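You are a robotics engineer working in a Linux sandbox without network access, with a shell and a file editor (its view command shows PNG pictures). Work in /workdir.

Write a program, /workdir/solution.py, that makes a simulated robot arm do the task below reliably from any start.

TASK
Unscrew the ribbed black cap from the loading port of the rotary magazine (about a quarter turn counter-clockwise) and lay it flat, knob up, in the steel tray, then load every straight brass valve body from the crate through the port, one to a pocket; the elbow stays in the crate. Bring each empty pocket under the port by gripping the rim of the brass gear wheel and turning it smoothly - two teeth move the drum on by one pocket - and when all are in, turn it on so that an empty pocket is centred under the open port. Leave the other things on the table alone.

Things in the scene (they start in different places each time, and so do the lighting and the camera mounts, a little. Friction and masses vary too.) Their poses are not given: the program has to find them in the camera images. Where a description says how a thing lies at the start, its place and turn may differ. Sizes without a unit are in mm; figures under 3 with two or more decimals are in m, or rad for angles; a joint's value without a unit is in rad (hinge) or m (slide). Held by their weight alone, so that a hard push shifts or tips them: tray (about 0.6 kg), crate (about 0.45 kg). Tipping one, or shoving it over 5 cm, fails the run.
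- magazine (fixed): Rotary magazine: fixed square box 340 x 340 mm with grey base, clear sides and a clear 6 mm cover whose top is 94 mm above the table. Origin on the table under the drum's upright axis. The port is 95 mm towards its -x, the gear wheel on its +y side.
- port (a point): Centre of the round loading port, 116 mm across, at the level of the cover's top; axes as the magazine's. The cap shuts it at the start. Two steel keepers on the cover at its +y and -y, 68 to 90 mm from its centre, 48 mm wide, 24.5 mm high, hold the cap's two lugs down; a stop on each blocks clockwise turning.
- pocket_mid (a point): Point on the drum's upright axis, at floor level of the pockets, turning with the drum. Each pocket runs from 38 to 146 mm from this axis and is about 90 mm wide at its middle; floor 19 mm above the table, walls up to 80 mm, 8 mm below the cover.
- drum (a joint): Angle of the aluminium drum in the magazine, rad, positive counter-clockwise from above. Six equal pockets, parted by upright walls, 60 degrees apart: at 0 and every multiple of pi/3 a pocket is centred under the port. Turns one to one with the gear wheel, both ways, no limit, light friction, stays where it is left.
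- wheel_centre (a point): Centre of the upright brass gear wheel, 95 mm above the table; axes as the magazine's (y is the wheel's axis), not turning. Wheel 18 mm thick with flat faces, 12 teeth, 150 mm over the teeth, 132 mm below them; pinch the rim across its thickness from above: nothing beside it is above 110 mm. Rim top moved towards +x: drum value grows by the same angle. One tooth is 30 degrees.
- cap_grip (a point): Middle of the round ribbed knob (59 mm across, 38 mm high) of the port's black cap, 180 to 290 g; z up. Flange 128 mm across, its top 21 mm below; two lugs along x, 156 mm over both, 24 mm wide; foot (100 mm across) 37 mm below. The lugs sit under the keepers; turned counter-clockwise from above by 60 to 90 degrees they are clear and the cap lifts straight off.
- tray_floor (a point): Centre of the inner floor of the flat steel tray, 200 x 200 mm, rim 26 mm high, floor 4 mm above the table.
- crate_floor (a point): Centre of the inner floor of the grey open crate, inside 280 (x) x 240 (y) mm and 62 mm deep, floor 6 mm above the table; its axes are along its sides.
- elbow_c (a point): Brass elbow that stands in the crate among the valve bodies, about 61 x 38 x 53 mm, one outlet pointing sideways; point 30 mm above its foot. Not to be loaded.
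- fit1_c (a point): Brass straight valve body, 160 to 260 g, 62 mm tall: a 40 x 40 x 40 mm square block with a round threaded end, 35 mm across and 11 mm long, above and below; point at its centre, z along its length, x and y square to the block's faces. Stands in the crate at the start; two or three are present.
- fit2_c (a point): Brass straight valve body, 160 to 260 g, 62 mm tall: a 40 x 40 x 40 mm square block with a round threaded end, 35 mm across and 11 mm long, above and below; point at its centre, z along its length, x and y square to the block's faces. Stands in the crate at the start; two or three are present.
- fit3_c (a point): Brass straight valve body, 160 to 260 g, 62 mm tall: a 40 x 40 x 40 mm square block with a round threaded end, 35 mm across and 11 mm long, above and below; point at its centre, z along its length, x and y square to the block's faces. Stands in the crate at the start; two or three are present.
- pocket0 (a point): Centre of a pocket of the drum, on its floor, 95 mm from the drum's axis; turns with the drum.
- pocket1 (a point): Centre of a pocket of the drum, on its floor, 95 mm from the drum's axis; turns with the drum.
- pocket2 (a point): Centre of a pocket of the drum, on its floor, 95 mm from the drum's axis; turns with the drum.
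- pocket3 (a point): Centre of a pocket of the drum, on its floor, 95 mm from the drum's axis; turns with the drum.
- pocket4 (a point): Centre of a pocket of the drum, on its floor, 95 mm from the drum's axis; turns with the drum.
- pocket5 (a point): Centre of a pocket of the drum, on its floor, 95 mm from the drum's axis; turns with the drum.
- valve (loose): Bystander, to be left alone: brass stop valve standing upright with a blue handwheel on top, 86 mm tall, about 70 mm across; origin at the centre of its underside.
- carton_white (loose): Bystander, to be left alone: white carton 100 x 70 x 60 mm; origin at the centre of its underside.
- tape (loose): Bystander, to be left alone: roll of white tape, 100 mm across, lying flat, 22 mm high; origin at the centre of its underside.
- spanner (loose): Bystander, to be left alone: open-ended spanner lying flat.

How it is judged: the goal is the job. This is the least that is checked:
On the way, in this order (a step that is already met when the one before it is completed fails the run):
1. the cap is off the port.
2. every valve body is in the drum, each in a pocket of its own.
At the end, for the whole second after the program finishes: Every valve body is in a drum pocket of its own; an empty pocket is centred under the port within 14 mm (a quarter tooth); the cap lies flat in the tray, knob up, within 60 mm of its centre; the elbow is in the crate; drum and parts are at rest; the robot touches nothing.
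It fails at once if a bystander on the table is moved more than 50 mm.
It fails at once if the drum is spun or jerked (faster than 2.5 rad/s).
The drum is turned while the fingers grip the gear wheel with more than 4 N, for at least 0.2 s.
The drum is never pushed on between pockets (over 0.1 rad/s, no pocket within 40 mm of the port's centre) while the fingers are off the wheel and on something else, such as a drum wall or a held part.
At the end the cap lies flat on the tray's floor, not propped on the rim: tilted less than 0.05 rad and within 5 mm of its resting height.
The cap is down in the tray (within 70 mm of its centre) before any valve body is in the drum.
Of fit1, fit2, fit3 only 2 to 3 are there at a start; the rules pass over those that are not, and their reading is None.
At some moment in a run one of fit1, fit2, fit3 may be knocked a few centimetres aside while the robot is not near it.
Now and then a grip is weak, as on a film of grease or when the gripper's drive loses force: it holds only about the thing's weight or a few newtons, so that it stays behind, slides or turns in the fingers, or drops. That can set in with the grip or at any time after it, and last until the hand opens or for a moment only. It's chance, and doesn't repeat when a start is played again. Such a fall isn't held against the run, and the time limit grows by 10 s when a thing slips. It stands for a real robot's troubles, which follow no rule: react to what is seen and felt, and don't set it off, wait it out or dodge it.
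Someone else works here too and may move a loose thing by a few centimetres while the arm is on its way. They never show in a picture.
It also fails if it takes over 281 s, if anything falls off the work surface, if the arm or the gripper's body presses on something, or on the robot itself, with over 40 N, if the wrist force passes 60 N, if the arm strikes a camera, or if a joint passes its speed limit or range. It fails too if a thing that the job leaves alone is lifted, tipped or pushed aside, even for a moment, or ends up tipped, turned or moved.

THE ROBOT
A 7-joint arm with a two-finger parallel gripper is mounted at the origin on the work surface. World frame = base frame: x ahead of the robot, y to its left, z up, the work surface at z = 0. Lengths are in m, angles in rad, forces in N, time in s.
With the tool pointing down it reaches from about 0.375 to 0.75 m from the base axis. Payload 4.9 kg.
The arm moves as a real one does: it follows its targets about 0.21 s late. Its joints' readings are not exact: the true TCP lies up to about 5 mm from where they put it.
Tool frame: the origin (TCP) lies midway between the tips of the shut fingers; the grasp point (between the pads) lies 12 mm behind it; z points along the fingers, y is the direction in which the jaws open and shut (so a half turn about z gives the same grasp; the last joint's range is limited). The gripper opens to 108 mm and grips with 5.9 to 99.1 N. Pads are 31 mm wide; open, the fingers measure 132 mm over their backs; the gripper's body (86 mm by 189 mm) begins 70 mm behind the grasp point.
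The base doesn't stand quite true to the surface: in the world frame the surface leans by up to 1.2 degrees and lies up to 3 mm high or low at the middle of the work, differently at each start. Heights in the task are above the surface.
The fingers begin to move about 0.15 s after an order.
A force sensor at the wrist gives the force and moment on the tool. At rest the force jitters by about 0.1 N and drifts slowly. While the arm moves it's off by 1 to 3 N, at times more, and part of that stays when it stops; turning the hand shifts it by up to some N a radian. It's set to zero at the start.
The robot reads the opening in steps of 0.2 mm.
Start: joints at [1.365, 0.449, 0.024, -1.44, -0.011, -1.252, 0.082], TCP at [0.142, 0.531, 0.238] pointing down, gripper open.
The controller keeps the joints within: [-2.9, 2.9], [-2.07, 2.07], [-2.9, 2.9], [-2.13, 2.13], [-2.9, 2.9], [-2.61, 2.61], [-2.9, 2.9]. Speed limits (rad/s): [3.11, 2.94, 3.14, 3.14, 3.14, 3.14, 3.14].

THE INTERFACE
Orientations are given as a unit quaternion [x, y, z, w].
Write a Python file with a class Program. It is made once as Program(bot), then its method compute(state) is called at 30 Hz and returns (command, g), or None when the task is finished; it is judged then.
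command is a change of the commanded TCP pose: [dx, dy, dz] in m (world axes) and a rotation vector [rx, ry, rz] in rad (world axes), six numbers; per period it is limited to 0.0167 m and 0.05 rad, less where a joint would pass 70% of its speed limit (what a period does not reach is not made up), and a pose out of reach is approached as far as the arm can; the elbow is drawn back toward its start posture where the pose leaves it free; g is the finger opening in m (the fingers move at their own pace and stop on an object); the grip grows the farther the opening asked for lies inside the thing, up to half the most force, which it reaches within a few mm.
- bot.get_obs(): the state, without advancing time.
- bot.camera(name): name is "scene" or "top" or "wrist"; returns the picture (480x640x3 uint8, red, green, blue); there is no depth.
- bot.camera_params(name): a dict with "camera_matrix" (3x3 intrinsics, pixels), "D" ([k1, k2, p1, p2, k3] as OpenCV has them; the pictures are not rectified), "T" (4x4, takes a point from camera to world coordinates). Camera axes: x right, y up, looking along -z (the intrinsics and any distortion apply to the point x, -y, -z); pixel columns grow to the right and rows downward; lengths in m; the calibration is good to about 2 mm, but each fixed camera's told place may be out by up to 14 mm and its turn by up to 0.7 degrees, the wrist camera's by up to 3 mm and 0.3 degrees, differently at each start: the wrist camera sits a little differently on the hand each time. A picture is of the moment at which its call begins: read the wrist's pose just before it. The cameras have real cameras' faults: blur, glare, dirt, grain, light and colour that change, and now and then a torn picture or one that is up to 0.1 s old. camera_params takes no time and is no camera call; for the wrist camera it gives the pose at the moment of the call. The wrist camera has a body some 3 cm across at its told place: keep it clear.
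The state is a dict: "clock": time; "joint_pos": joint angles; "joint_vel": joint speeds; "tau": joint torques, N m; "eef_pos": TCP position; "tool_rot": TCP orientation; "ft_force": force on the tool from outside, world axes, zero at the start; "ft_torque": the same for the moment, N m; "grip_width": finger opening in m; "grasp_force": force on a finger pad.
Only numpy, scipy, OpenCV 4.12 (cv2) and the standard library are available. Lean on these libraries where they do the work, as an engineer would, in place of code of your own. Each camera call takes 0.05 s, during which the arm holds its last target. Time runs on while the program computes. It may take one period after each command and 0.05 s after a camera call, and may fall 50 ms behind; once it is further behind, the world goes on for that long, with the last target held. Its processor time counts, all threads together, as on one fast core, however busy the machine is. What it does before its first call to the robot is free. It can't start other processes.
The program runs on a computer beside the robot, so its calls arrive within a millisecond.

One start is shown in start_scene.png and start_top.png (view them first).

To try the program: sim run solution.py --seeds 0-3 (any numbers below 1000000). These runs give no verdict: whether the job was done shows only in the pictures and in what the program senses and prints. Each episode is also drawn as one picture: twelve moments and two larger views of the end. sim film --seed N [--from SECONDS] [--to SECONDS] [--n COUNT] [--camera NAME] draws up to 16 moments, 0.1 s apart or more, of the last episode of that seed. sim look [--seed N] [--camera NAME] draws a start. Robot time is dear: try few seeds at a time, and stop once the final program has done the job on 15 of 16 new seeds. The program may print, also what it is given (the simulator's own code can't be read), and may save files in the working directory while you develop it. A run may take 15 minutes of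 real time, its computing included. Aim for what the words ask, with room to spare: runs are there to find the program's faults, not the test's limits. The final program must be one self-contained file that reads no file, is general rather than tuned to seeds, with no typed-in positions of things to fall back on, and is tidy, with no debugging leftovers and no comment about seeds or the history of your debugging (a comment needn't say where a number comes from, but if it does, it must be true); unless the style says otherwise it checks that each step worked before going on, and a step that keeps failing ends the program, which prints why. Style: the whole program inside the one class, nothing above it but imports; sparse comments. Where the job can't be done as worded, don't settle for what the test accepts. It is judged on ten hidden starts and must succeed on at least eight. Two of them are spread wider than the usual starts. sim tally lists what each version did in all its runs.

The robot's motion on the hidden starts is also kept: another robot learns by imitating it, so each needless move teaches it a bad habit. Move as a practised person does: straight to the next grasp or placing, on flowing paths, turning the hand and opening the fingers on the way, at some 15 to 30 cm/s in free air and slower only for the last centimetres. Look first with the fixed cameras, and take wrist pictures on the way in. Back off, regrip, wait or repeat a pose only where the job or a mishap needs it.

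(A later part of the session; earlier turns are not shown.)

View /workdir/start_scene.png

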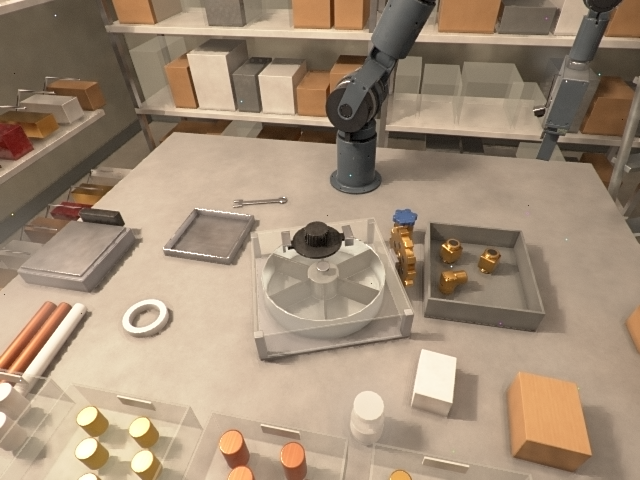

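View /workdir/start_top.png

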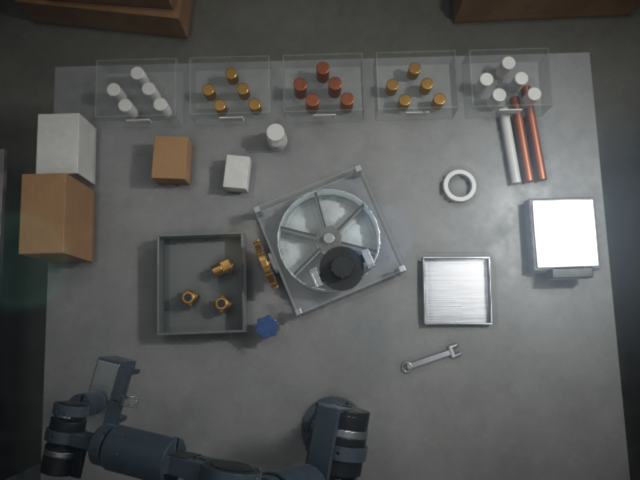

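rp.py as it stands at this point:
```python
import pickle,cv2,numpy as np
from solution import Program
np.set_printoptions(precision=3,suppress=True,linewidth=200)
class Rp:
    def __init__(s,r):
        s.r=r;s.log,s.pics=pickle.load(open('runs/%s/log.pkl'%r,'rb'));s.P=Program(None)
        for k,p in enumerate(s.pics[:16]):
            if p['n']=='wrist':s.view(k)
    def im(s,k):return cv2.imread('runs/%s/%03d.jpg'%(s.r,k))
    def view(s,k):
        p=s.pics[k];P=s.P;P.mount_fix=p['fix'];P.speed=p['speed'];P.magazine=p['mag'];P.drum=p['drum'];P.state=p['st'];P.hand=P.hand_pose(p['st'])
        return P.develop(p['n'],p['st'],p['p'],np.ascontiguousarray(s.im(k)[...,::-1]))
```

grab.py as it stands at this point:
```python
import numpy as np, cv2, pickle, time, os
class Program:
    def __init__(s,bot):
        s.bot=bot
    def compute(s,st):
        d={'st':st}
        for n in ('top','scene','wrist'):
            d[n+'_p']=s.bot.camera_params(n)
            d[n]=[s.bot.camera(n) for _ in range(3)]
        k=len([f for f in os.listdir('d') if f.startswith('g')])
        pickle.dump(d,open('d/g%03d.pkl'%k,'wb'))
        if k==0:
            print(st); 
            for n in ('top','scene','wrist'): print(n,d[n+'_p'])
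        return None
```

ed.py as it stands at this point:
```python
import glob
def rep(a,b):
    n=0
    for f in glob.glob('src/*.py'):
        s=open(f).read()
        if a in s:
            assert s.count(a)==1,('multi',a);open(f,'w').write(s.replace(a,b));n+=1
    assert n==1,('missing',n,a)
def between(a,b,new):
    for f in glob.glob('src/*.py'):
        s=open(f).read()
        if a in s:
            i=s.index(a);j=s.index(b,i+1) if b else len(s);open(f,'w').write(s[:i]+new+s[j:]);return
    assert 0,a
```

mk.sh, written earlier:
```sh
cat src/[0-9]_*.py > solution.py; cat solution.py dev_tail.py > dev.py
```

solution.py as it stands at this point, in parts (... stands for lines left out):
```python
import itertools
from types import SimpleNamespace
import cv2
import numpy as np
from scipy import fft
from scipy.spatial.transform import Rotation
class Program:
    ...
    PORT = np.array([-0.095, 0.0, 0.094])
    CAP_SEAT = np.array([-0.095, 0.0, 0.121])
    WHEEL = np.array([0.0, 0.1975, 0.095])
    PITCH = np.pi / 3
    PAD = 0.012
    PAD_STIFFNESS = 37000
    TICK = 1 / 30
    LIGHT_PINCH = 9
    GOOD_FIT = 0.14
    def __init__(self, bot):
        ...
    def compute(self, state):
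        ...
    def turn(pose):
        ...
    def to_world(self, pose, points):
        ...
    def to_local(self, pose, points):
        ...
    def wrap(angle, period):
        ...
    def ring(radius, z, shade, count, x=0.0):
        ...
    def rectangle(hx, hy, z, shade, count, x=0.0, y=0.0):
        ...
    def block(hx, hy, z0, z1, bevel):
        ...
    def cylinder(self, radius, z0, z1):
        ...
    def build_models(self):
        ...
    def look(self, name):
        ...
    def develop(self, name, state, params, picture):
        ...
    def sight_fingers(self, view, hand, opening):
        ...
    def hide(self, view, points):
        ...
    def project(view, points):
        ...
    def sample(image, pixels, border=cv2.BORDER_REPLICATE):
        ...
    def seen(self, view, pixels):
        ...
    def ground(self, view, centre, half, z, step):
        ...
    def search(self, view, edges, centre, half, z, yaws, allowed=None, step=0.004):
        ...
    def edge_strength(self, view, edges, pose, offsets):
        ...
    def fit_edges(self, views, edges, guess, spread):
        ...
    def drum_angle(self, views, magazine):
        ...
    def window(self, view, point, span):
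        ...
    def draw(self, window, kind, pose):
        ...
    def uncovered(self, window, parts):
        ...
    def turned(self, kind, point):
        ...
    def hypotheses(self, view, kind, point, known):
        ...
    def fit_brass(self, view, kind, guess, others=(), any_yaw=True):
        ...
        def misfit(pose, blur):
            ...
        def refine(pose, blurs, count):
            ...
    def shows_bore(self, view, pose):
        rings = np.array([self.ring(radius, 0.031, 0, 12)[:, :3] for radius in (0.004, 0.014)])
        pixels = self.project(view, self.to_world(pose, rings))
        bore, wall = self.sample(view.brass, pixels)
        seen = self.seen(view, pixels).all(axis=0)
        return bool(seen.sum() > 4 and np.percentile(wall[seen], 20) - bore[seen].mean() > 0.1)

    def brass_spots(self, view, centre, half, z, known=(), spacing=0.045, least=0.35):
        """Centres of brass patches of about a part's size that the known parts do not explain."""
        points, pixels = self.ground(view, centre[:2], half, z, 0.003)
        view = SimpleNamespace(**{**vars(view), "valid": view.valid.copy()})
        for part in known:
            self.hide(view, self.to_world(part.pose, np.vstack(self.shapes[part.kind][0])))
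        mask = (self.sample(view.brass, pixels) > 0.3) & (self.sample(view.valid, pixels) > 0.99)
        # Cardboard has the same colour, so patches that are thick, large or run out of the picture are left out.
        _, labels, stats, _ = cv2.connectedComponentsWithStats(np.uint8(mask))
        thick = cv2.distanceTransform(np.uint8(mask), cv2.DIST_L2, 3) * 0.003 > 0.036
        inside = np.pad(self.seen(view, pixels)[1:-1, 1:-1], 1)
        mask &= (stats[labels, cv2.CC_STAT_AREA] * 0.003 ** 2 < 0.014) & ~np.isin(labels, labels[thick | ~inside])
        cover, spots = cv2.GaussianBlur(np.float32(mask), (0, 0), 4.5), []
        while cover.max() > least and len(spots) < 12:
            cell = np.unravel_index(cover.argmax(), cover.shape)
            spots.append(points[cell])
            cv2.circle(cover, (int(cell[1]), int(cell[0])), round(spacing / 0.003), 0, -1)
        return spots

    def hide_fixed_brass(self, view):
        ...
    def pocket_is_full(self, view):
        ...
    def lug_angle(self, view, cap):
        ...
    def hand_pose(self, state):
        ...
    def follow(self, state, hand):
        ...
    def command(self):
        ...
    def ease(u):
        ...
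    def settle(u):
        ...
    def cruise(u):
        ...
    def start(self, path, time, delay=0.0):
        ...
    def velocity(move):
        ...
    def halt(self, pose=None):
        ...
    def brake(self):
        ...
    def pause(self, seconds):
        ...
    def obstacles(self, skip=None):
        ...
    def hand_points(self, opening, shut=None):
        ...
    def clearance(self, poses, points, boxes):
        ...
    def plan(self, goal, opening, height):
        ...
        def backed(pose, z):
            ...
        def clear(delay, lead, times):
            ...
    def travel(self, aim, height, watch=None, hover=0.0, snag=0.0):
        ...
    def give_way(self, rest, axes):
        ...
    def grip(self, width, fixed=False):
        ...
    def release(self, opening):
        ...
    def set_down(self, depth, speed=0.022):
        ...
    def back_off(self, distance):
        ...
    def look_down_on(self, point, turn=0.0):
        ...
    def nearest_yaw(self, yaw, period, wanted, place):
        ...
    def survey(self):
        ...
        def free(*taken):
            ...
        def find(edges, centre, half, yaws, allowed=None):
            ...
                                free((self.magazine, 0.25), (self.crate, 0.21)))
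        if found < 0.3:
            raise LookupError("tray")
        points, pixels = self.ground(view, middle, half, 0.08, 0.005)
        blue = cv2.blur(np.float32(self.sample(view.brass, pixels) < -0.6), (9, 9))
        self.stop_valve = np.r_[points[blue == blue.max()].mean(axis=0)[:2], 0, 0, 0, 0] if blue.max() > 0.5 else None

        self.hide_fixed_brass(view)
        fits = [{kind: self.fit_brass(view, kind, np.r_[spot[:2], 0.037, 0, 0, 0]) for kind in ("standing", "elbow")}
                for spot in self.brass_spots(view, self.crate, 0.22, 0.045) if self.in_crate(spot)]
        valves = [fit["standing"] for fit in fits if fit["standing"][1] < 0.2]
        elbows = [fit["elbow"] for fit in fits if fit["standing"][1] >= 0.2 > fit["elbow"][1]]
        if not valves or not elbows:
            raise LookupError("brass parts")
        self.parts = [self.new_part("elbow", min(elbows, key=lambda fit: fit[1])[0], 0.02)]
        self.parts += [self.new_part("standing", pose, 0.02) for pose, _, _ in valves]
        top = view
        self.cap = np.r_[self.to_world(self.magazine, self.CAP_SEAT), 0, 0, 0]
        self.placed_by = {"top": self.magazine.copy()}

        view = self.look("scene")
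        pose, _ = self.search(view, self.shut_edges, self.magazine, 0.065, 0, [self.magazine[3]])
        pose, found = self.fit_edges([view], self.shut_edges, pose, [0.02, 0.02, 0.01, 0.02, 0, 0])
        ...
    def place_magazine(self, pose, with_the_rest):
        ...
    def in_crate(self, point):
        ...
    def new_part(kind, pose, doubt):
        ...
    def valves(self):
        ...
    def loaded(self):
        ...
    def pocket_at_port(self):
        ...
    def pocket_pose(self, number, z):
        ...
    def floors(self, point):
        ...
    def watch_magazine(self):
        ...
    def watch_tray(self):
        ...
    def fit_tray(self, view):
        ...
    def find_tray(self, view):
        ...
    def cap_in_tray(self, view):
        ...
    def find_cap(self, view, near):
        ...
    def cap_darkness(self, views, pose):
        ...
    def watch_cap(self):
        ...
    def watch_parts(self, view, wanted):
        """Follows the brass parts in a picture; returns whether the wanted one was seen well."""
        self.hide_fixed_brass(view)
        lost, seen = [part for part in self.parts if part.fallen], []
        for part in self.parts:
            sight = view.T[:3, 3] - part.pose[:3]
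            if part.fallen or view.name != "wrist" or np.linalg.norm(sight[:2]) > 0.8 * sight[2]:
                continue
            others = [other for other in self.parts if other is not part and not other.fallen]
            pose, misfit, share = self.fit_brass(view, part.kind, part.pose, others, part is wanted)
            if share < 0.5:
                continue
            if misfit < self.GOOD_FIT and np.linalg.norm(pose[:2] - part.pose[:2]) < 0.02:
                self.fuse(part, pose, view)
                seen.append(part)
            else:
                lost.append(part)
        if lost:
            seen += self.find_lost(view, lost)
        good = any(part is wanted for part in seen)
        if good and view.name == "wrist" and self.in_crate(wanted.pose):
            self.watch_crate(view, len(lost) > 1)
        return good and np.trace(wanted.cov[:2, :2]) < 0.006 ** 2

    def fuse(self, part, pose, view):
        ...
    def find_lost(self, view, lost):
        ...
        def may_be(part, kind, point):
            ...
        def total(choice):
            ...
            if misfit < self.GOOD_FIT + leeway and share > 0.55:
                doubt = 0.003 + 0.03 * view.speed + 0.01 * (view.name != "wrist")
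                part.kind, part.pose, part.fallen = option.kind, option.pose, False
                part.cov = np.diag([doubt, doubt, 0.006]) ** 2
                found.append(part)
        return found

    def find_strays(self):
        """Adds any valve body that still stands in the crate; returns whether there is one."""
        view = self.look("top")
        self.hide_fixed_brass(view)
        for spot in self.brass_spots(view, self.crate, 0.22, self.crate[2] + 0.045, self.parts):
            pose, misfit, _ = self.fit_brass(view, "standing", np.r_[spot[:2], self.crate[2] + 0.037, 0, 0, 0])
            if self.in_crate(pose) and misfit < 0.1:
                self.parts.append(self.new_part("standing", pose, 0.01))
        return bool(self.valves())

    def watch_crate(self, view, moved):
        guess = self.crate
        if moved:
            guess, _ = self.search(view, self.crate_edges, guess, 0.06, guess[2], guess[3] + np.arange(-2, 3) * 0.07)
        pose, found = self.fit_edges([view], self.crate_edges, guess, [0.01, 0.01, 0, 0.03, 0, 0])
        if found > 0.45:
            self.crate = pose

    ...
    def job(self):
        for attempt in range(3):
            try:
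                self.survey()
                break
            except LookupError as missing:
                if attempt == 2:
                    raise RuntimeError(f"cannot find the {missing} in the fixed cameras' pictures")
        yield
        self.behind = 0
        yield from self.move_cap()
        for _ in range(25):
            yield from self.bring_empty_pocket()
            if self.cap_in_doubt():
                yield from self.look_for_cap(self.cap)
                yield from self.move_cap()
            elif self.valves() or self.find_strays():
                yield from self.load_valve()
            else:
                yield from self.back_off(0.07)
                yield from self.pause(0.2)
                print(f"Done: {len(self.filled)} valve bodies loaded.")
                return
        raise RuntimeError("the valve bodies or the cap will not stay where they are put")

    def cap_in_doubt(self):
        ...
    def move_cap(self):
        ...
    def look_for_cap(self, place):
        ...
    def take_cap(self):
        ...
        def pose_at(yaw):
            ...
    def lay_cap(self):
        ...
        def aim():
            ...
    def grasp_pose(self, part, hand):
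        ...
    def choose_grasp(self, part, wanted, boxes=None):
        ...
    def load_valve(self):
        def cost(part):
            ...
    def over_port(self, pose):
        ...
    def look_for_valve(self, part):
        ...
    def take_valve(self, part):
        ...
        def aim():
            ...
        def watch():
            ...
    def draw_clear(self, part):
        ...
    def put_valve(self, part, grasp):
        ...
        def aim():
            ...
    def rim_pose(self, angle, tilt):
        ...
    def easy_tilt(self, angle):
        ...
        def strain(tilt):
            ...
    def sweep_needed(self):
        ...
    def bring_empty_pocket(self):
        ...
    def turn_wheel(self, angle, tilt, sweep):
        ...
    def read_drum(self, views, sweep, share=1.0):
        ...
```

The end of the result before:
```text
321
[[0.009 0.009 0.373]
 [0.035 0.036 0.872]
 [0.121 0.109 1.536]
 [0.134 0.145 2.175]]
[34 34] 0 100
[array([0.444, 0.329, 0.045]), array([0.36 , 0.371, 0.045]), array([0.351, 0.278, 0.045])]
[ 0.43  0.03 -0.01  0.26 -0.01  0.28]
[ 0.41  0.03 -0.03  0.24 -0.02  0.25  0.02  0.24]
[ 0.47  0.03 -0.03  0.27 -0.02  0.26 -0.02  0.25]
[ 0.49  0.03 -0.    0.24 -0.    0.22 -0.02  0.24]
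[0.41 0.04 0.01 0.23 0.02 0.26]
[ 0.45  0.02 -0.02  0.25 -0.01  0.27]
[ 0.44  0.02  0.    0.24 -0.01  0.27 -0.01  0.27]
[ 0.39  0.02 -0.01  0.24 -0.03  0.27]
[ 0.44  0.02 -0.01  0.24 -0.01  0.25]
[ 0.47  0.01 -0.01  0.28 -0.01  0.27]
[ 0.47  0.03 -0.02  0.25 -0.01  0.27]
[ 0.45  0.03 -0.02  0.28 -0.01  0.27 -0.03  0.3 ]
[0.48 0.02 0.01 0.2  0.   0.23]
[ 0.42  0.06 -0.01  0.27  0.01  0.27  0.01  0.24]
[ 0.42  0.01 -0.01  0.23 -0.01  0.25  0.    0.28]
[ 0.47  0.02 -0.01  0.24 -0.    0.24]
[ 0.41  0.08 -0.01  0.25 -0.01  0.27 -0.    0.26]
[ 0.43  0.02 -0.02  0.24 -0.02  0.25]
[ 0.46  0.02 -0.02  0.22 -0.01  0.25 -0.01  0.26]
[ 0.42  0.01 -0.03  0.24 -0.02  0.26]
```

```bash
cd /workdir && grep -E "drum_angle|turn_wheel" old/phantom/log.txt | cut -c1-150; cat > t16.py <<'E'
from rp import *
R=Rp('../old/phantom');P=R.P;ims=[]
for k in range(20,len(R.pics)):
    if R.pics[k]['n']!='wrist':
        v=R.view(k);a=P.drum_angle([v],P.magazine);print(k,v.name,round(v.time,1),None if a is None else round(np.degrees(a),1),end=' | ')
for k in (45,46,len(R.pics)-1,len(R.pics)-2):
    v=R.view(k);im=cv2.resize(R.im(k),None,fx=5,fy=5,interpolation=2)
    for a in np.arange(6)*np.pi/3+np.pi/6:
        for r in(.05,.09,.14):
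            u=P.project(v,P.to_world(P.magazine,[r*np.cos(a),r*np.sin(a),.08]));cv2.circle(im,tuple(np.int32((u+.5)*5)),3,(0,255,0),-1)
    u=P.project(v,P.magazine[:3]+[0,0,.08])*5;ims.append(cv2.getRectSubPix(im,(760,560),(float(u[0]),float(u[1]))))
cv2.imwrite('m.png',np.vstack([np.hstack(ims[:2]),np.hstack(ims[2:])]))
E
python3 t16.py
```

View /workdir/m.png

```text
  0.00      . drum_angle 1   -0.39269908169872403
  3.06      . drum_angle 6   -0.4188790204786391
  3.34      . drum_angle 7   -0.41015237421866735
  3.62      . drum_angle 8   -0.4014257279586956
  3.91      . drum_angle 9   -0.39269908169872403
 12.76      . drum_angle 14   -0.3839724354387525
 13.04      . drum_angle 15   -0.3839724354387525
 16.57      . drum_angle 20   0.00872664625997166
 16.57 turn_wheel [0.192 0.2  ] 1.3s hand [ 0.6    0.093  0.141 -0.015  0.199] shift [-0.1  1.1 -0.4] w 18.1 gf 22 Fmax 10 drum 0.5
 29.19      . drum_angle 44   -0.4799655442984404
 30.18      . drum_angle 46   0.06981317007977317
 30.18 turn_wheel [0.519 0.425] 2.2s hand [0.614 0.093 0.135 0.001 0.439] shift [-0.4 -1.4 -1.8] w 18.0 gf 21 Fmax 23 drum 64.0
20 scene 16.6 0.5 | 21 top 16.9 1.0 | 44 top 29.2 -27.5 | 45 top 30.2 3.5 | 46 scene 30.2 4.0 | 56 top 33.9 4.0 | 58 top 35.2 4.0 | 59 scene 35.2 4.5 | 61 top 36.4 4.0 | 62 scene 36.5 4.0 | 64 top 37.8 4.0 | 65 scene 37.8 4.0 | 67 scene 37.9 4.0 | 68 top 38.0 4.0 |
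```

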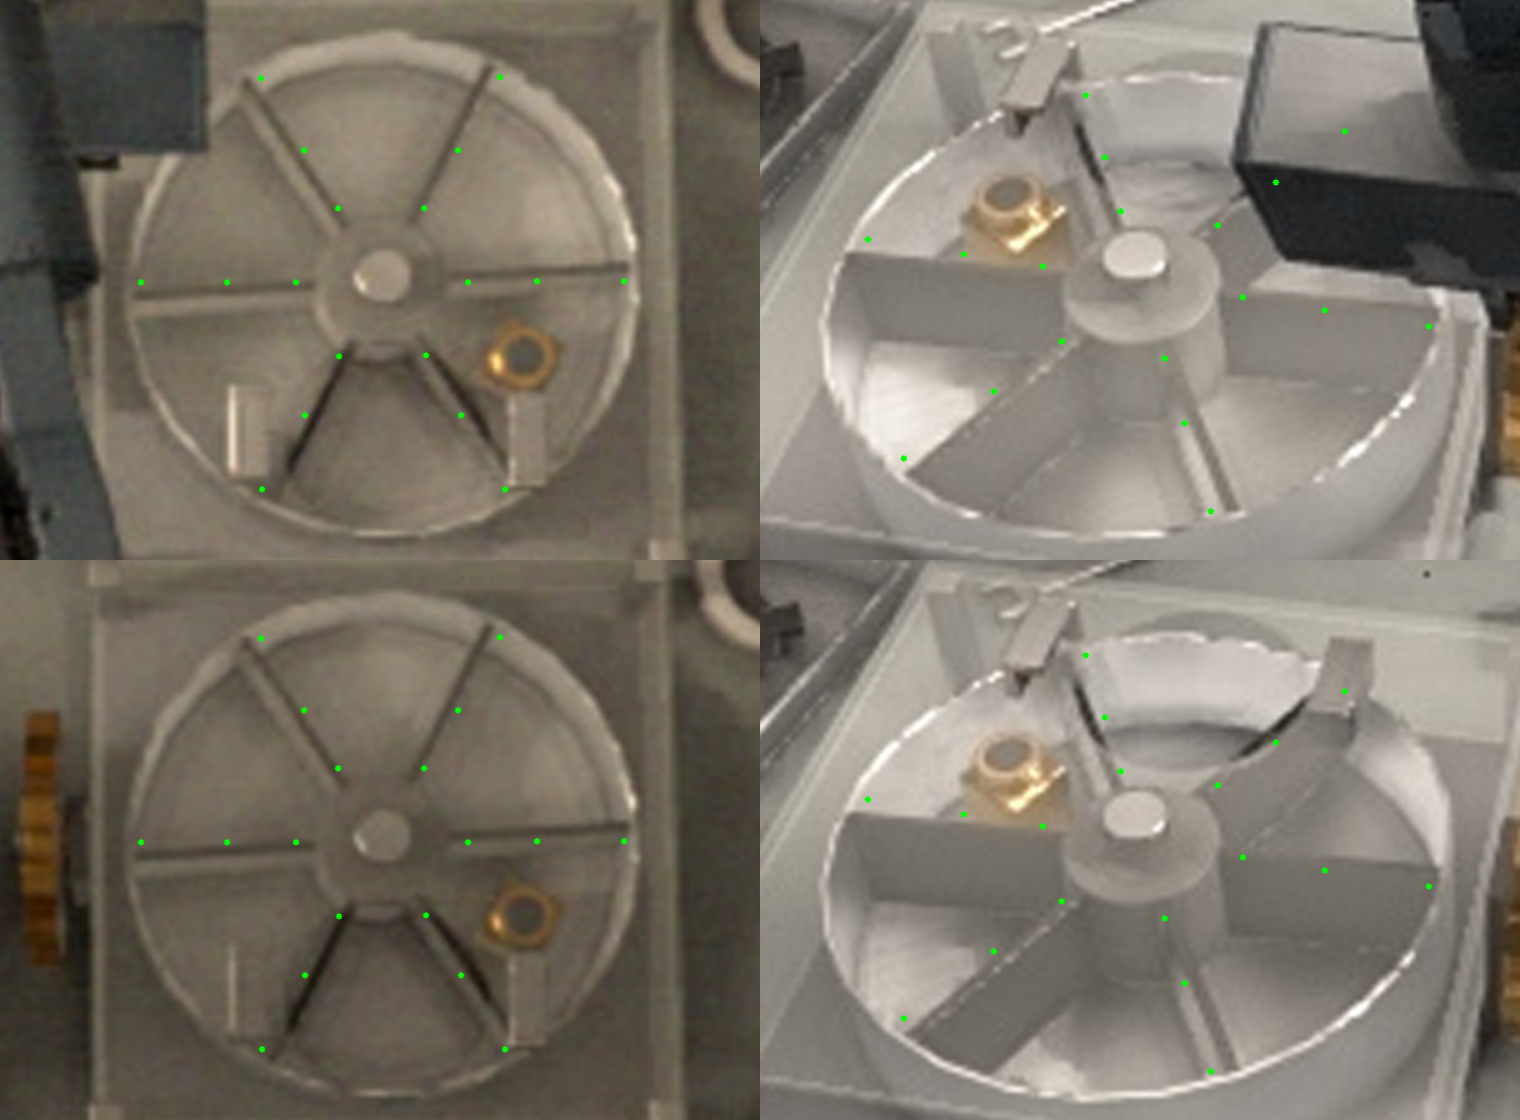

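```bash
cd /workdir && sim run grab.py --seeds 400-439 | tail -1; cat > t17.py <<'E'
exec(open('t12.py').read().split('rng=')[0])
import glob
np.set_printoptions(precision=2)
ims=[]
for f in sorted(glob.glob('d/g*.pkl'))[20:]:
    d=pickle.load(open(f,'rb'));P=Program(B(d));P.state=d['st'];sc=[];ms=[]
    fe=P.fit_edges;P.fit_edges=lambda *a:(r:=fe(*a),sc.append(r[1]))[0]
    fb=P.fit_brass;P.fit_brass=lambda *a:(r:=fb(*a),ms.append(r[1]))[0]
    try:P.survey()
    except LookupError as e:print(f,'FAIL',e,sc,ms);continue
    ms=np.reshape(ms,(-1,2));print(f[3:6],np.round(sc,2),P.magazine[[0,1,3]],len(P.valves()),len(ms),np.round(ms.min(1).max(),2),P.stop_valve is not None,P.tray_offset is not None,round(np.degrees(P.drum)),P.drum_angle([P.look('scene')],P.magazine))
    v=P.look('top');im=d['top'][0][...,::-1].astype(float);im=np.uint8(np.clip(im/np.median(im[100:350])*110,0,255)).copy()
    for po,e in((P.magazine,P.shut_edges[::2]),(P.crate,P.crate_edges[:64:2]),(P.tray,P.tray_rim[::3])):
        for u in P.project(v,P.to_world(po,e[:,:3])):cv2.circle(im,tuple(np.int32(u+.5)),1,(0,255,0),-1)
    for p in P.parts:cv2.circle(im,tuple(np.int32(P.project(v,p.pose[:3])+.5)),13,(0,0,255) if p.kind=='elbow' else (255,255,0),1)
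    u=P.project(v,P.magazine[:3]*[1,0,0]+[-.06,0,0]);im=cv2.getRectSubPix(im,(400,200),(float(u[0]),float(u[1])));cv2.putText(im,f[3:6],(3,14),0,.5,(0,255,255));ims.append(im)
ims+=[ims[0]*0]*4
cv2.imwrite('m.png',np.vstack([np.hstack(ims[k:k+5]) for k in range(0,len(ims)-4,5)]))
E
python3 t17.py
```

View /workdir/m.png

```text
40 run
020 [0.77 0.95 0.95 0.69 0.97 0.56 0.86] [ 0.61 -0.11 -0.01] 3 4 0.02 True True 21 0.37524578917878093
021 [0.82 0.98 0.73 0.67 0.81 0.77 0.89] [ 0.58 -0.03 -0.23] 3 4 0.03 True True -29 -0.5061454830783555
022 [0.29 0.84 0.94 0.66 0.65 0.69 0.73 0.97] [ 0.51 -0.1  -0.11] 3 4 0.04 True True -23 -0.41015237421866735
023 [0.83 0.97 0.69 0.62 0.61 0.58 0.99] [ 0.51 -0.15 -0.33] 2 3 0.02 True True -28 -0.4886921905584122
024 [0.82 0.84 0.89 0.71 0.91 0.67 0.95] [ 0.59 -0.01  0.3 ] 3 4 0.01 True True -18 -0.3403392041388943
025 [0.86 0.96 0.82 0.64 0.68 0.83 0.97] [ 0.56 -0.11  0.08] 3 4 0.02 True True -19 -0.3316125578789225
026 [0.75 0.96 0.78 0.79 0.81 0.81 0.98] [ 0.59  0.03 -0.2 ] 2 3 0.06 True True 26 0.47123889803846897
027 [0.88 0.97 0.93 0.73 0.94 0.58 0.97] [ 0.57 -0.15 -0.17] 3 4 0.02 True False -21 -0.3577924966588374
028 [0.85 0.96 0.9  0.72 0.91 0.52 0.99] [ 0.6  -0.15 -0.25] 2 3 0.02 True True -18 -0.270526034059121
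029 [0.9  0.96 0.91 0.76 0.91 0.85 0.98] [ 0.61 -0.05  0.18] 3 4 0.02 True True -27 -0.4799655442984404
030 [0.83 0.96 0.87 0.63 0.75 0.67 0.99] [ 0.55 -0.02  0.17] 2 3 0.02 True True 22 0.3839724354387525
031 [0.71 0.89 0.96 0.69 0.87 0.52 0.99] [ 0.59 -0.04  0.26] 3 4 0.05 True True 28 0.49741883681838395
032 [0.84 0.89 0.96 0.65 0.92 0.67 0.96] [ 0.57 -0.07  0.09] 2 3 0.01 True True 25 0.43633231299858244
033 [0.74 0.97 0.73 0.64 0.67 0.62 0.99] [ 0.61 -0.13 -0.41] 2 3 0.03 True True 16 0.3141592653589793
034 [0.92 0.71 0.58 0.8  0.69 0.68 0.98] [ 0.62 -0.02  0.45] 2 3 0.01 True True 20 0.34906585039886584
035 [0.76 0.74 0.64 0.51 0.67 0.67 0.99] [ 0.54  0.04 -0.24] 3 4 0.05 True True 18 0.33161255787892263
036 [0.77 0.94 0.96 0.67 0.97 0.62 0.94] [ 0.58 -0.07 -0.22] 2 3 0.01 True True 22 0.37524578917878093
037 [0.89 0.9  0.89 0.79 0.88 0.78 0.99] [ 0.63 -0.04  0.05] 2 3 0.04 True True -23 -0.4363323129985822
038 [0.82 0.98 0.63 0.71 0.62 0.56 0.88] [ 0.53  0.01 -0.36] 3 4 0.02 True True -20 -0.34906585039886584
039 [0.88 0.98 0.78 0.82 0.74 0.84 0.71] [ 0.6  -0.01 -0.15] 3 4 0.02 True True 29 0.5061454830783555
040 [0.85 0.96 0.96 0.62 0.92 0.76 0.84] [0.54 0.02 0.04] 3 4 0.02 True True 28 0.47123889803846897
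041 [0.83 0.97 0.92 0.62 0.89 0.87 0.99] [ 0.57 -0.07  0.35] 3 4 0.02 True True 30 0.5148721293383273
042 [0.85 0.83 0.76 0.8  0.74 0.71 0.92] [ 0.57 -0.07 -0.45] 3 4 0.02 True True 26 0.45378560551852576
043 [0.78 0.91 0.67 0.74 0.68 0.87 0.99] [ 0.54 -0.12 -0.12] 2 3 0.03 True True -18 -0.2967059728390359
044 [0.87 0.86 0.82 0.71 0.86 0.56 0.98] [0.62 0.04 0.09] 2 3 0.04 True True 22 0.36651914291880916
045 [0.87 0.97 0.78 0.7  0.77 0.58 0.9 ] [ 0.51 -0.05  0.22] 3 4 0.01 True True 20 0.34906585039886584
046 [0.84 0.97 0.92 0.7  0.91 0.6  0.78] [ 0.6  -0.14 -0.34] 3 4 0.03 True True 20 0.34906585039886584
047 [0.83 0.93 0.79 0.71 0.72 0.65 0.99] [ 0.52 -0.12 -0.03] 2 3 0.03 True True 26 0.445058959258554
048 [0.83 0.94 0.86 0.58 0.77 0.8  0.99] [ 0.49 -0.1  -0.45] 3 4 0.02 True True 29 0.4799655442984406
049 [0.84 0.99 0.76 0.66 0.83 0.55 0.91] [ 0.57 -0.1   0.16] 3 4 0.02 True True -24 -0.42760566673861067
050 [0.87 0.98 0.92 0.75 0.91 0.53 0.95] [ 0.5  -0.09 -0.21] 3 4 0.02 True True -18 -0.28797932657906433
051 [0.82 0.96 0.87 0.77 0.85 0.74 0.93] [0.56 0.02 0.24] 2 3 0.02 True True -30 0.5061454830783555
052 [0.83 0.88 0.87 0.71 0.87 0.64 0.92] [ 0.52  0.02 -0.09] 3 4 0.05 True True 22 0.39269908169872414
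053 [0.85 0.91 0.82 0.75 0.81 0.78 0.99] [ 0.58 -0.13 -0.28] 2 3 0.01 True True -25 -0.445058959258554
054 [0.83 0.97 0.87 0.62 0.9  0.64 0.98] [ 0.61 -0.   -0.13] 3 4 0.02 True True 21 0.33161255787892263
055 [0.86 0.86 0.67 0.7  0.64 0.55 0.77] [0.55 0.04 0.37] 3 4 0.02 True True -23 -0.4014257279586956
056 [0.91 0.86 0.74 0.81 0.8  0.68 0.99] [0.61 0.01 0.6 ] 3 4 0.02 True True -26 -0.45378560551852554
057 [0.85 0.9  0.97 0.72 0.96 0.61 0.97] [0.52 0.02 0.12] 2 3 0.02 True True -26 -0.47123889803846886
058 [0.82 0.95 0.92 0.65 0.88 0.71 0.94] [ 0.53 -0.01 -0.08] 2 3 0.04 True True 15 0.2530727415391778
059 [0.87 0.81 0.72 0.76 0.67 0.64 0.93] [ 0.61 -0.06  0.17] 3 4 0.02 True True -18 -0.28797932657906433
```

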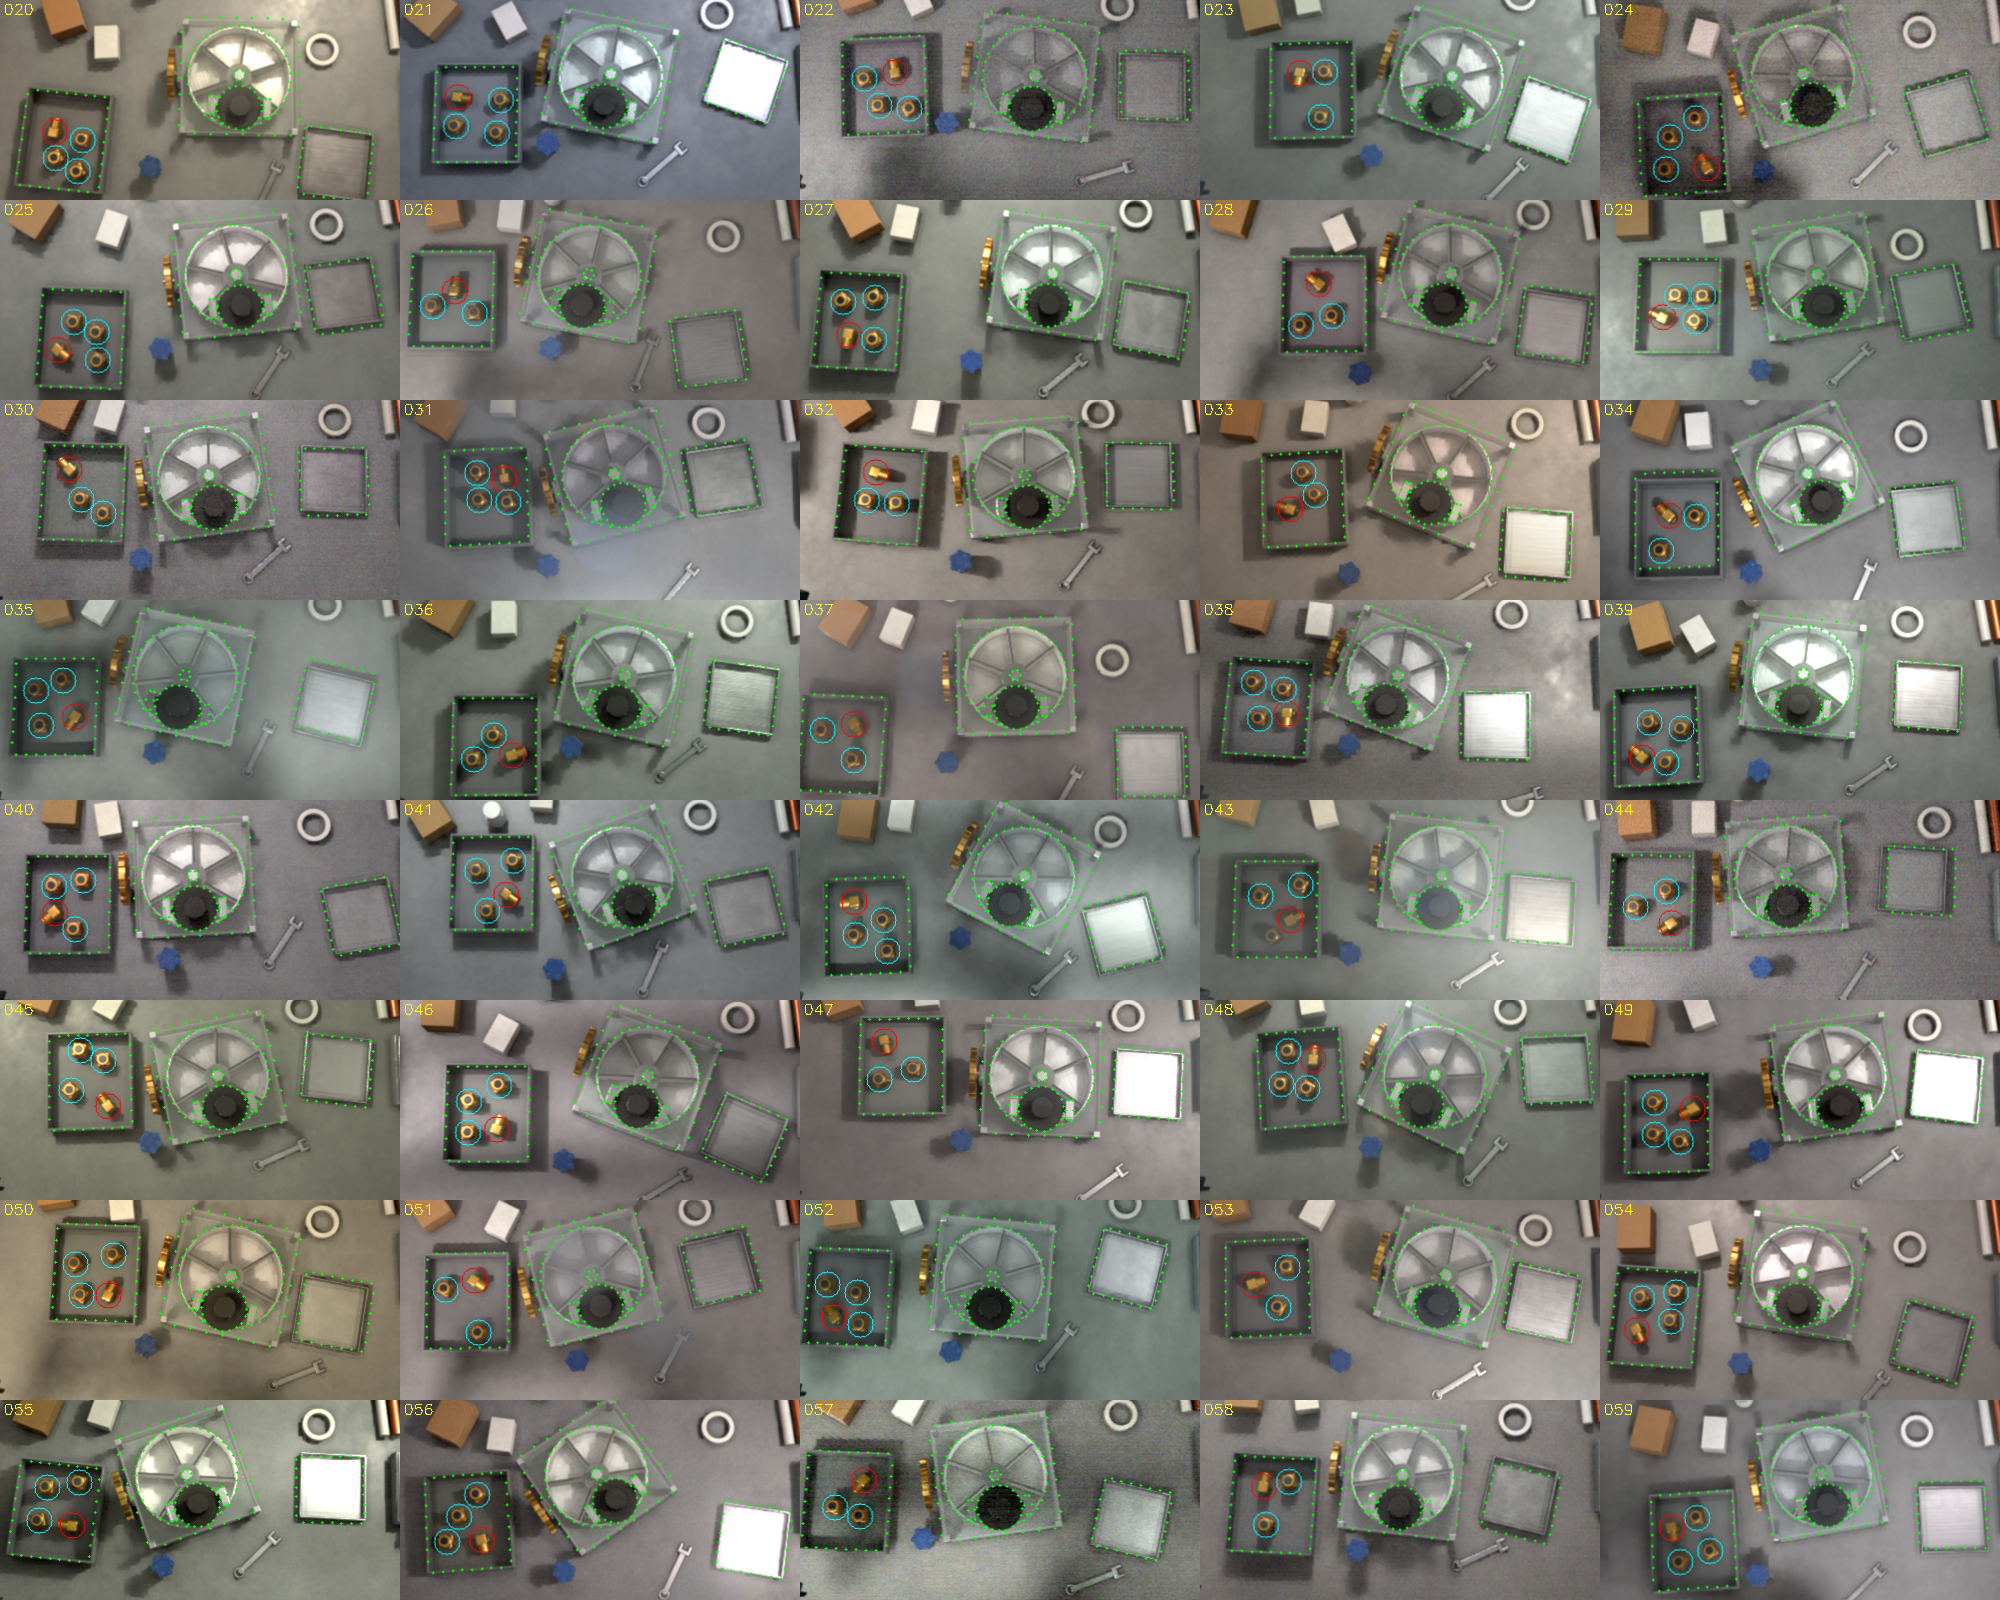

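```bash
cd /workdir && cat > t18.py <<'E'
exec(open('t12.py').read().split('rng=')[0])
import sol_prev
np.set_printoptions(precision=3)
d=pickle.load(open('d/g043.pkl','rb'));ims=[]
for C in(sol_prev.Program,Program):
    P=C(B(d));P.state=d['st'];P.survey();print(len(P.parts));row=[]
    for n in('top','scene'):
        v=P.look(n);u=tuple(map(float,P.project(v,P.crate[:3]+[0,0,.03])));f=lambda i:cv2.resize(cv2.getRectSubPix(np.ascontiguousarray(i),(150,150),u),None,fx=3,fy=3,interpolation=2)
        row+=[f(d[n][0][...,::-1]),f(cv2.cvtColor(np.uint8(np.clip(v.brass*300,0,255)),8))]
        for s in P.brass_spots(v,P.crate,.22,.045,least=.1):
            if P.in_crate(s):print(n,s,P.fit_brass(v,'standing',np.r_[s[:2],.037,0,0,0]))
    ims.append(np.hstack(row))
cv2.imwrite('m.png',np.vstack(ims))
E
python3 t18.py
```

View /workdir/m.png

```text
3
top [0.42  0.313 0.045] (array([ 0.421,  0.314,  0.037, -0.047,  0.   ,  0.   ]), 0.46371055071263, 1.0)
top [0.516 0.289 0.045] (array([0.52 , 0.295, 0.037, 1.132, 0.   , 0.   ]), -0.01819223950481983, 1.0)
top [0.483 0.406 0.045] (array([0.487, 0.413, 0.037, 1.053, 0.   , 0.   ]), -0.015015660610365598, 1.0)
top [0.369 0.367 0.045] (array([0.371, 0.374, 0.037, 0.6  , 0.   , 0.   ]), 0.020900751074249393, 1.0)
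top [0.438 0.271 0.045] (array([0.432, 0.293, 0.037, 1.31 , 0.   , 0.   ]), 0.8249271270632809, 1.0)
scene [0.417 0.316 0.045] (array([0.401, 0.326, 0.037, 0.998, 0.   , 0.   ]), 0.28229700176570677, 1.0)
scene [0.366 0.373 0.045] (array([0.361, 0.372, 0.037, 0.826, 0.   , 0.   ]), 0.1859737896769388, 1.0)
scene [0.522 0.295 0.045] (array([0.507, 0.299, 0.037, 1.104, 0.   , 0.   ]), 0.06266241171791244, 1.0)
scene [0.489 0.412 0.045] (array([0.477, 0.418, 0.037, 1.15 , 0.   , 0.   ]), 0.03941821896566838, 1.0)
scene [0.411 0.361 0.045] (array([0.383, 0.354, 0.037, 1.004, 0.   , 0.   ]), 0.568264422743345, 1.0)
scene [0.372 0.328 0.045] (array([0.395, 0.333, 0.037, 1.049, 0.   , 0.   ]), 0.3593116162552039, 1.0)
scene [0.321 0.37  0.045] (array([0.354, 0.374, 0.037, 0.039, 0.   , 0.   ]), 0.14637049697774457, 1.0)
scene [0.462 0.319 0.045] (array([0.46 , 0.307, 0.037, 1.623, 0.   , 0.   ]), 0.7831046875305471, 1.0)
scene [0.531 0.394 0.045] (array([0.495, 0.412, 0.037, 1.244, 0.   , 0.   ]), 0.2867930016627192, 1.0)
scene [0.342 0.412 0.045] (array([0.354, 0.381, 0.037, 0.948, 0.   , 0.   ]), 0.058856065923103704, 1.0)
scene [0.45  0.436 0.045] (array([0.477, 0.418, 0.037, 1.143, 0.   , 0.   ]), 0.036914261951708605, 1.0)
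scene [0.441 0.277 0.045] (array([0.428, 0.307, 0.037, 1.097, 0.   , 0.   ]), 0.399375726656649, 1.0)
3
top [0.42  0.313 0.045] (array([ 0.421,  0.314,  0.037, -0.088,  0.   ,  0.   ]), 0.4662397421498947, 1.0)
top [0.516 0.289 0.045] (array([0.52 , 0.295, 0.037, 1.116, 0.   , 0.   ]), -0.01410936282587176, 1.0)
top [0.483 0.406 0.045] (array([0.487, 0.413, 0.037, 1.057, 0.   , 0.   ]), -0.016169889077152624, 1.0)
top [0.369 0.367 0.045] (array([0.371, 0.374, 0.037, 0.586, 0.   , 0.   ]), 0.03104752989107494, 1.0)
scene [0.417 0.316 0.045] (array([0.399, 0.326, 0.037, 0.938, 0.   , 0.   ]), 0.26707873451580927, 1.0)
scene [0.366 0.373 0.045] (array([0.361, 0.371, 0.037, 0.835, 0.   , 0.   ]), 0.18989682679980566, 1.0)
scene [0.522 0.295 0.045] (array([0.507, 0.299, 0.037, 1.076, 0.   , 0.   ]), 0.05039181411620587, 1.0)
scene [0.489 0.412 0.045] (array([0.476, 0.418, 0.037, 1.122, 0.   , 0.   ]), -0.03505492227857073, 1.0)
scene [0.411 0.361 0.045] (array([0.382, 0.354, 0.037, 0.983, 0.   , 0.   ]), 0.5502305229825942, 1.0)
scene [0.372 0.328 0.045] (array([0.395, 0.333, 0.037, 1.053, 0.   , 0.   ]), 0.34284826290916137, 1.0)
scene [0.321 0.37  0.045] (array([ 0.355,  0.372,  0.037, -0.107,  0.   ,  0.   ]), 0.19234764417357056, 1.0)
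scene [0.531 0.394 0.045] (array([0.494, 0.412, 0.037, 1.245, 0.   , 0.   ]), 0.2861676109910113, 1.0)
scene [0.462 0.319 0.045] (array([0.464, 0.307, 0.037, 1.644, 0.   , 0.   ]), 0.7897659514773804, 1.0)
scene [0.45  0.436 0.045] (array([0.476, 0.418, 0.037, 1.116, 0.   , 0.   ]), -0.036947258150777894, 1.0)
scene [0.342 0.412 0.045] (array([0.355, 0.381, 0.037, 0.945, 0.   , 0.   ]), 0.057560278768091874, 1.0)
scene [0.441 0.277 0.045] (array([0.427, 0.306, 0.037, 1.177, 0.   , 0.   ]), 0.4327495240264338, 1.0)
```

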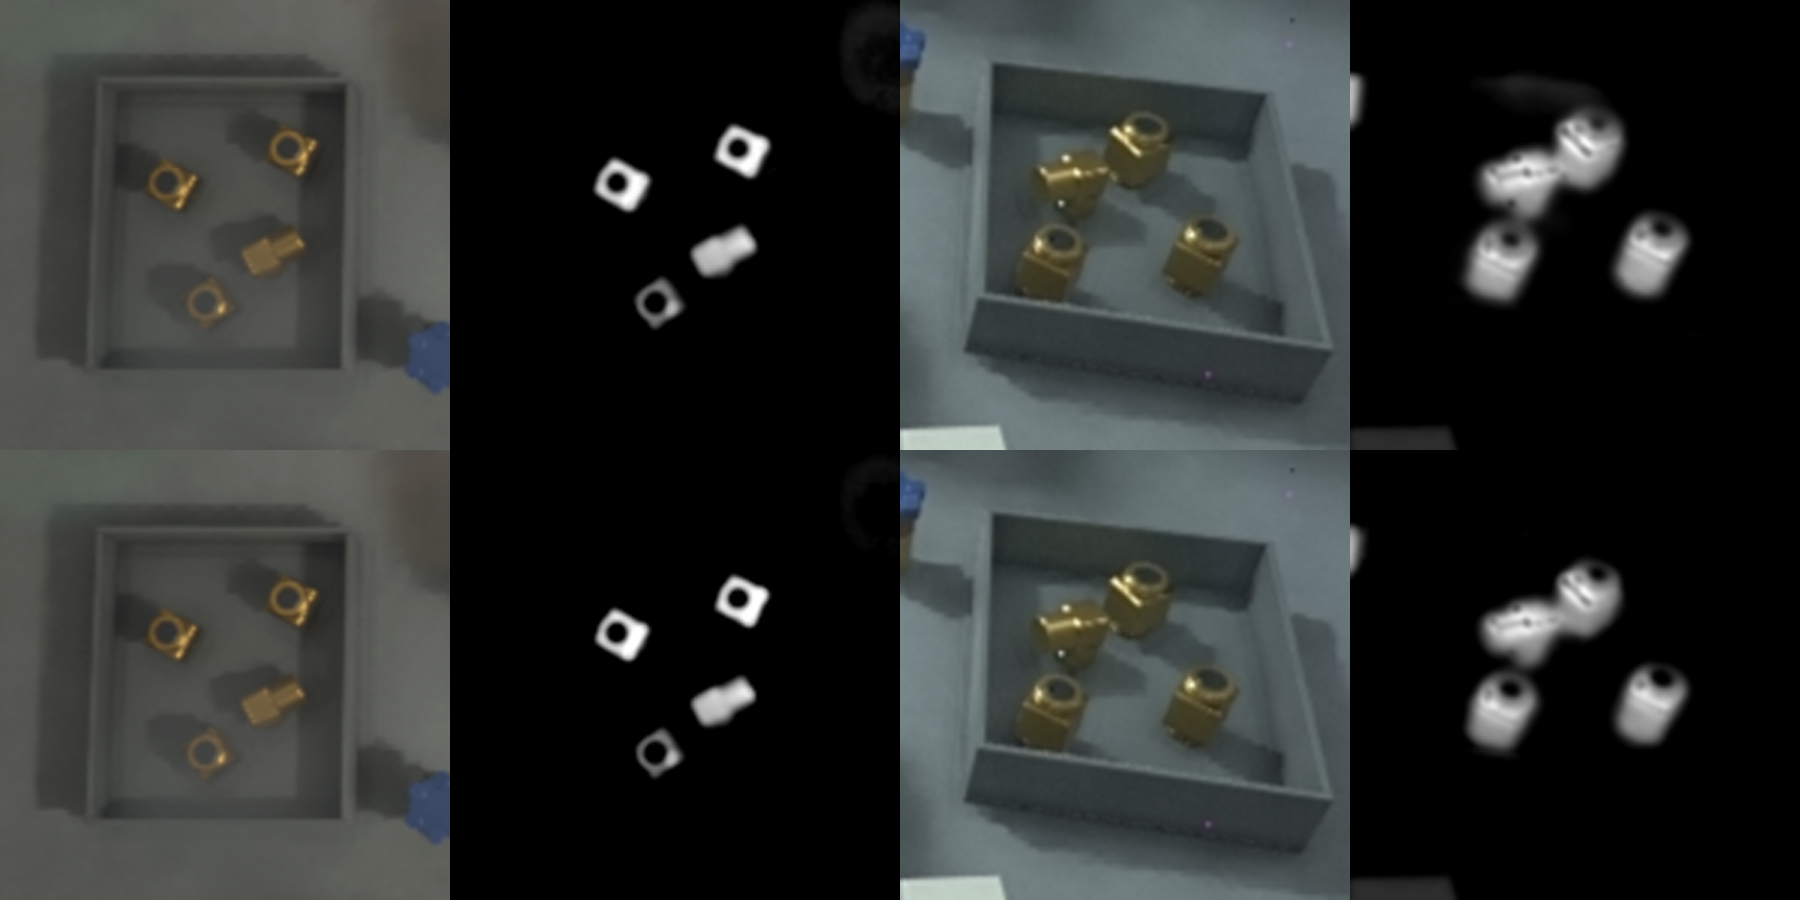

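```bash
cd /workdir && python3 - <<'E'
from ed import *
between('''        self.hide_fixed_brass(view)
        fits = [{kind''','''        top = view''','''        self.parts = []
        if not self.find_new_parts(view):
            raise LookupError("valve bodies")
''')
between('''    def find_strays(self):''','''    def watch_crate''','''    def find_new_parts(self, view):
        """Adds the parts standing in the crate that are not yet known; returns whether any valve body is left."""
        self.hide_fixed_brass(view)
        for faintest, least in ((0.3, 0.35), (0.17, 0.15))[:1 if view.name == "wrist" else 2]:
            for spot in self.brass_spots(view, self.crate, 0.22, 0.045, self.parts, 0.045, least, faintest):
                kinds = ("standing",) if len(self.valves()) < len(self.parts) else ("standing", "elbow")
                for kind in kinds if self.in_crate(spot) else ():
                    pose, misfit, share = self.fit_brass(view, kind, np.r_[spot[:2], self.crate[2] + 0.037, 0, 0, 0])
                    apart = all(np.linalg.norm((pose - part.pose)[:2]) > 0.035 for part in self.parts)
                    if misfit < self.GOOD_FIT and share > 0.7 and apart:
                        self.parts.append(self.new_part(kind, pose, 0.02))
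        return bool(self.valves())

''')
rep('''spacing=0.045, least=0.35):''','''spacing=0.045, least=0.35, faintest=0.3):''')
rep('''        mask = (self.sample(view.brass, pixels) > 0.3) & (self''','''        mask = (self.sample(view.brass, pixels) > faintest) & (self''')
rep('''self.valves() or self.find_strays():''','''self.valves() or any(self.find_new_parts(self.look(name)) for name in ("top", "scene")):''')
rep('''        good = any(part is wanted for part in seen)
''','''        if view.name == "wrist" and len(seen) == len(self.parts) < 4 - len(self.filled):
            self.find_new_parts(view)
        good = any(part is wanted for part in seen)
''')
E
sh mk.sh; python3 -m pyflakes solution.py; awk 'length>120' solution.py; cat > t19.py <<'E'
exec(open('t12.py').read().split('rng=')[0])
import glob,sol_prev
for f in sorted(glob.glob('d/g*.pkl')):
    d=pickle.load(open(f,'rb'));o=[]
    for C in(sol_prev.Program,Program):
        P=C(B(d));P.state=d['st'];t=time.time();P.survey();t=time.time()-t;o.append(P)
    a,b=o;ok=all(any(p.kind==q.kind and np.linalg.norm(p.pose[:2]-q.pose[:2])<.004 for q in b.parts) for p in a.parts)
    # end-of-job check with one valve body forgotten
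    r=[];full=list(b.parts)
    for n in('top','scene'):
        b.parts=list(full);b.find_new_parts(b.look(n));r.append(len(b.parts)-len(full))
        b.parts=[p for p in full if p is not [q for q in full if q.kind=='standing'][-1]];b.find_new_parts(b.look(n));r.append(len(b.parts)-len(full))
    if not ok or len(a.parts)!=len(full) or any(r):print(f,ok,len(a.parts),len(full),r,round(t,2))
# recorded runs: nothing new may appear at the end, nor in wrist pictures
from rp import *
import re
for dd in glob.glob('old/r1/*')+['old/drag','runs/../old/phantom']:
    R=Rp('../'+dd);P=R.P;L=open(dd+'/log.txt').read();g=lambda m:np.array(eval(m))
    el=[m for m in re.findall(r'fit_brass \d+ +elbow \(array\((\[.*?\])\), ([\d.]+)',L) if float(m[1])<.1][-1]
    P.crate=g(re.findall(r'fit_edges 0 +\(array\((\[.*?\])',L)[-2]);P.crate[:2]+=R.pics[-1]['fix']['top'][:2];P.stop_valve=None;out=[]
    for k in(-1,-2):
        P.parts=[P.new_part('elbow',g(el[0]),0)];t=time.time();P.find_new_parts(R.view(len(R.pics)+k));out.append((len(P.parts)-1,round(time.time()-t,2)))
    print(dd,out)
E
python3 t19.py
```

```text
d/g009.pkl True 3 3 [0, 0, 0, -1] 0.58
d/g014.pkl False 4 4 [0, 0, 0, 0] 1.01
d/g031.pkl True 4 4 [0, 0, 0, -1] 0.54
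d/g036.pkl True 3 3 [0, 0, 0, -1] 0.47
d/g037.pkl True 3 3 [0, 0, 0, -1] 0.49
d/g042.pkl True 4 4 [0, 0, 0, -1] 0.5
d/g043.pkl True 3 4 [0, 0, 0, 0] 0.5
d/g054.pkl True 4 4 [0, 0, 0, -1] 0.49
old/r1/60549 [(0, 0.02), (0, 0.02)]
old/r1/40578 [(0, 0.02), (0, 0.02)]
old/r1/69012 [(0, 0.02), (0, 0.02)]
old/r1/62375 [(0, 0.02), (0, 0.02)]
old/r1/05054 [(0, 0.02), (0, 0.02)]
old/drag [(0, 0.02), (0, 0.02)]
runs/../old/phantom [(1, 0.03), (1, 0.06)]
```

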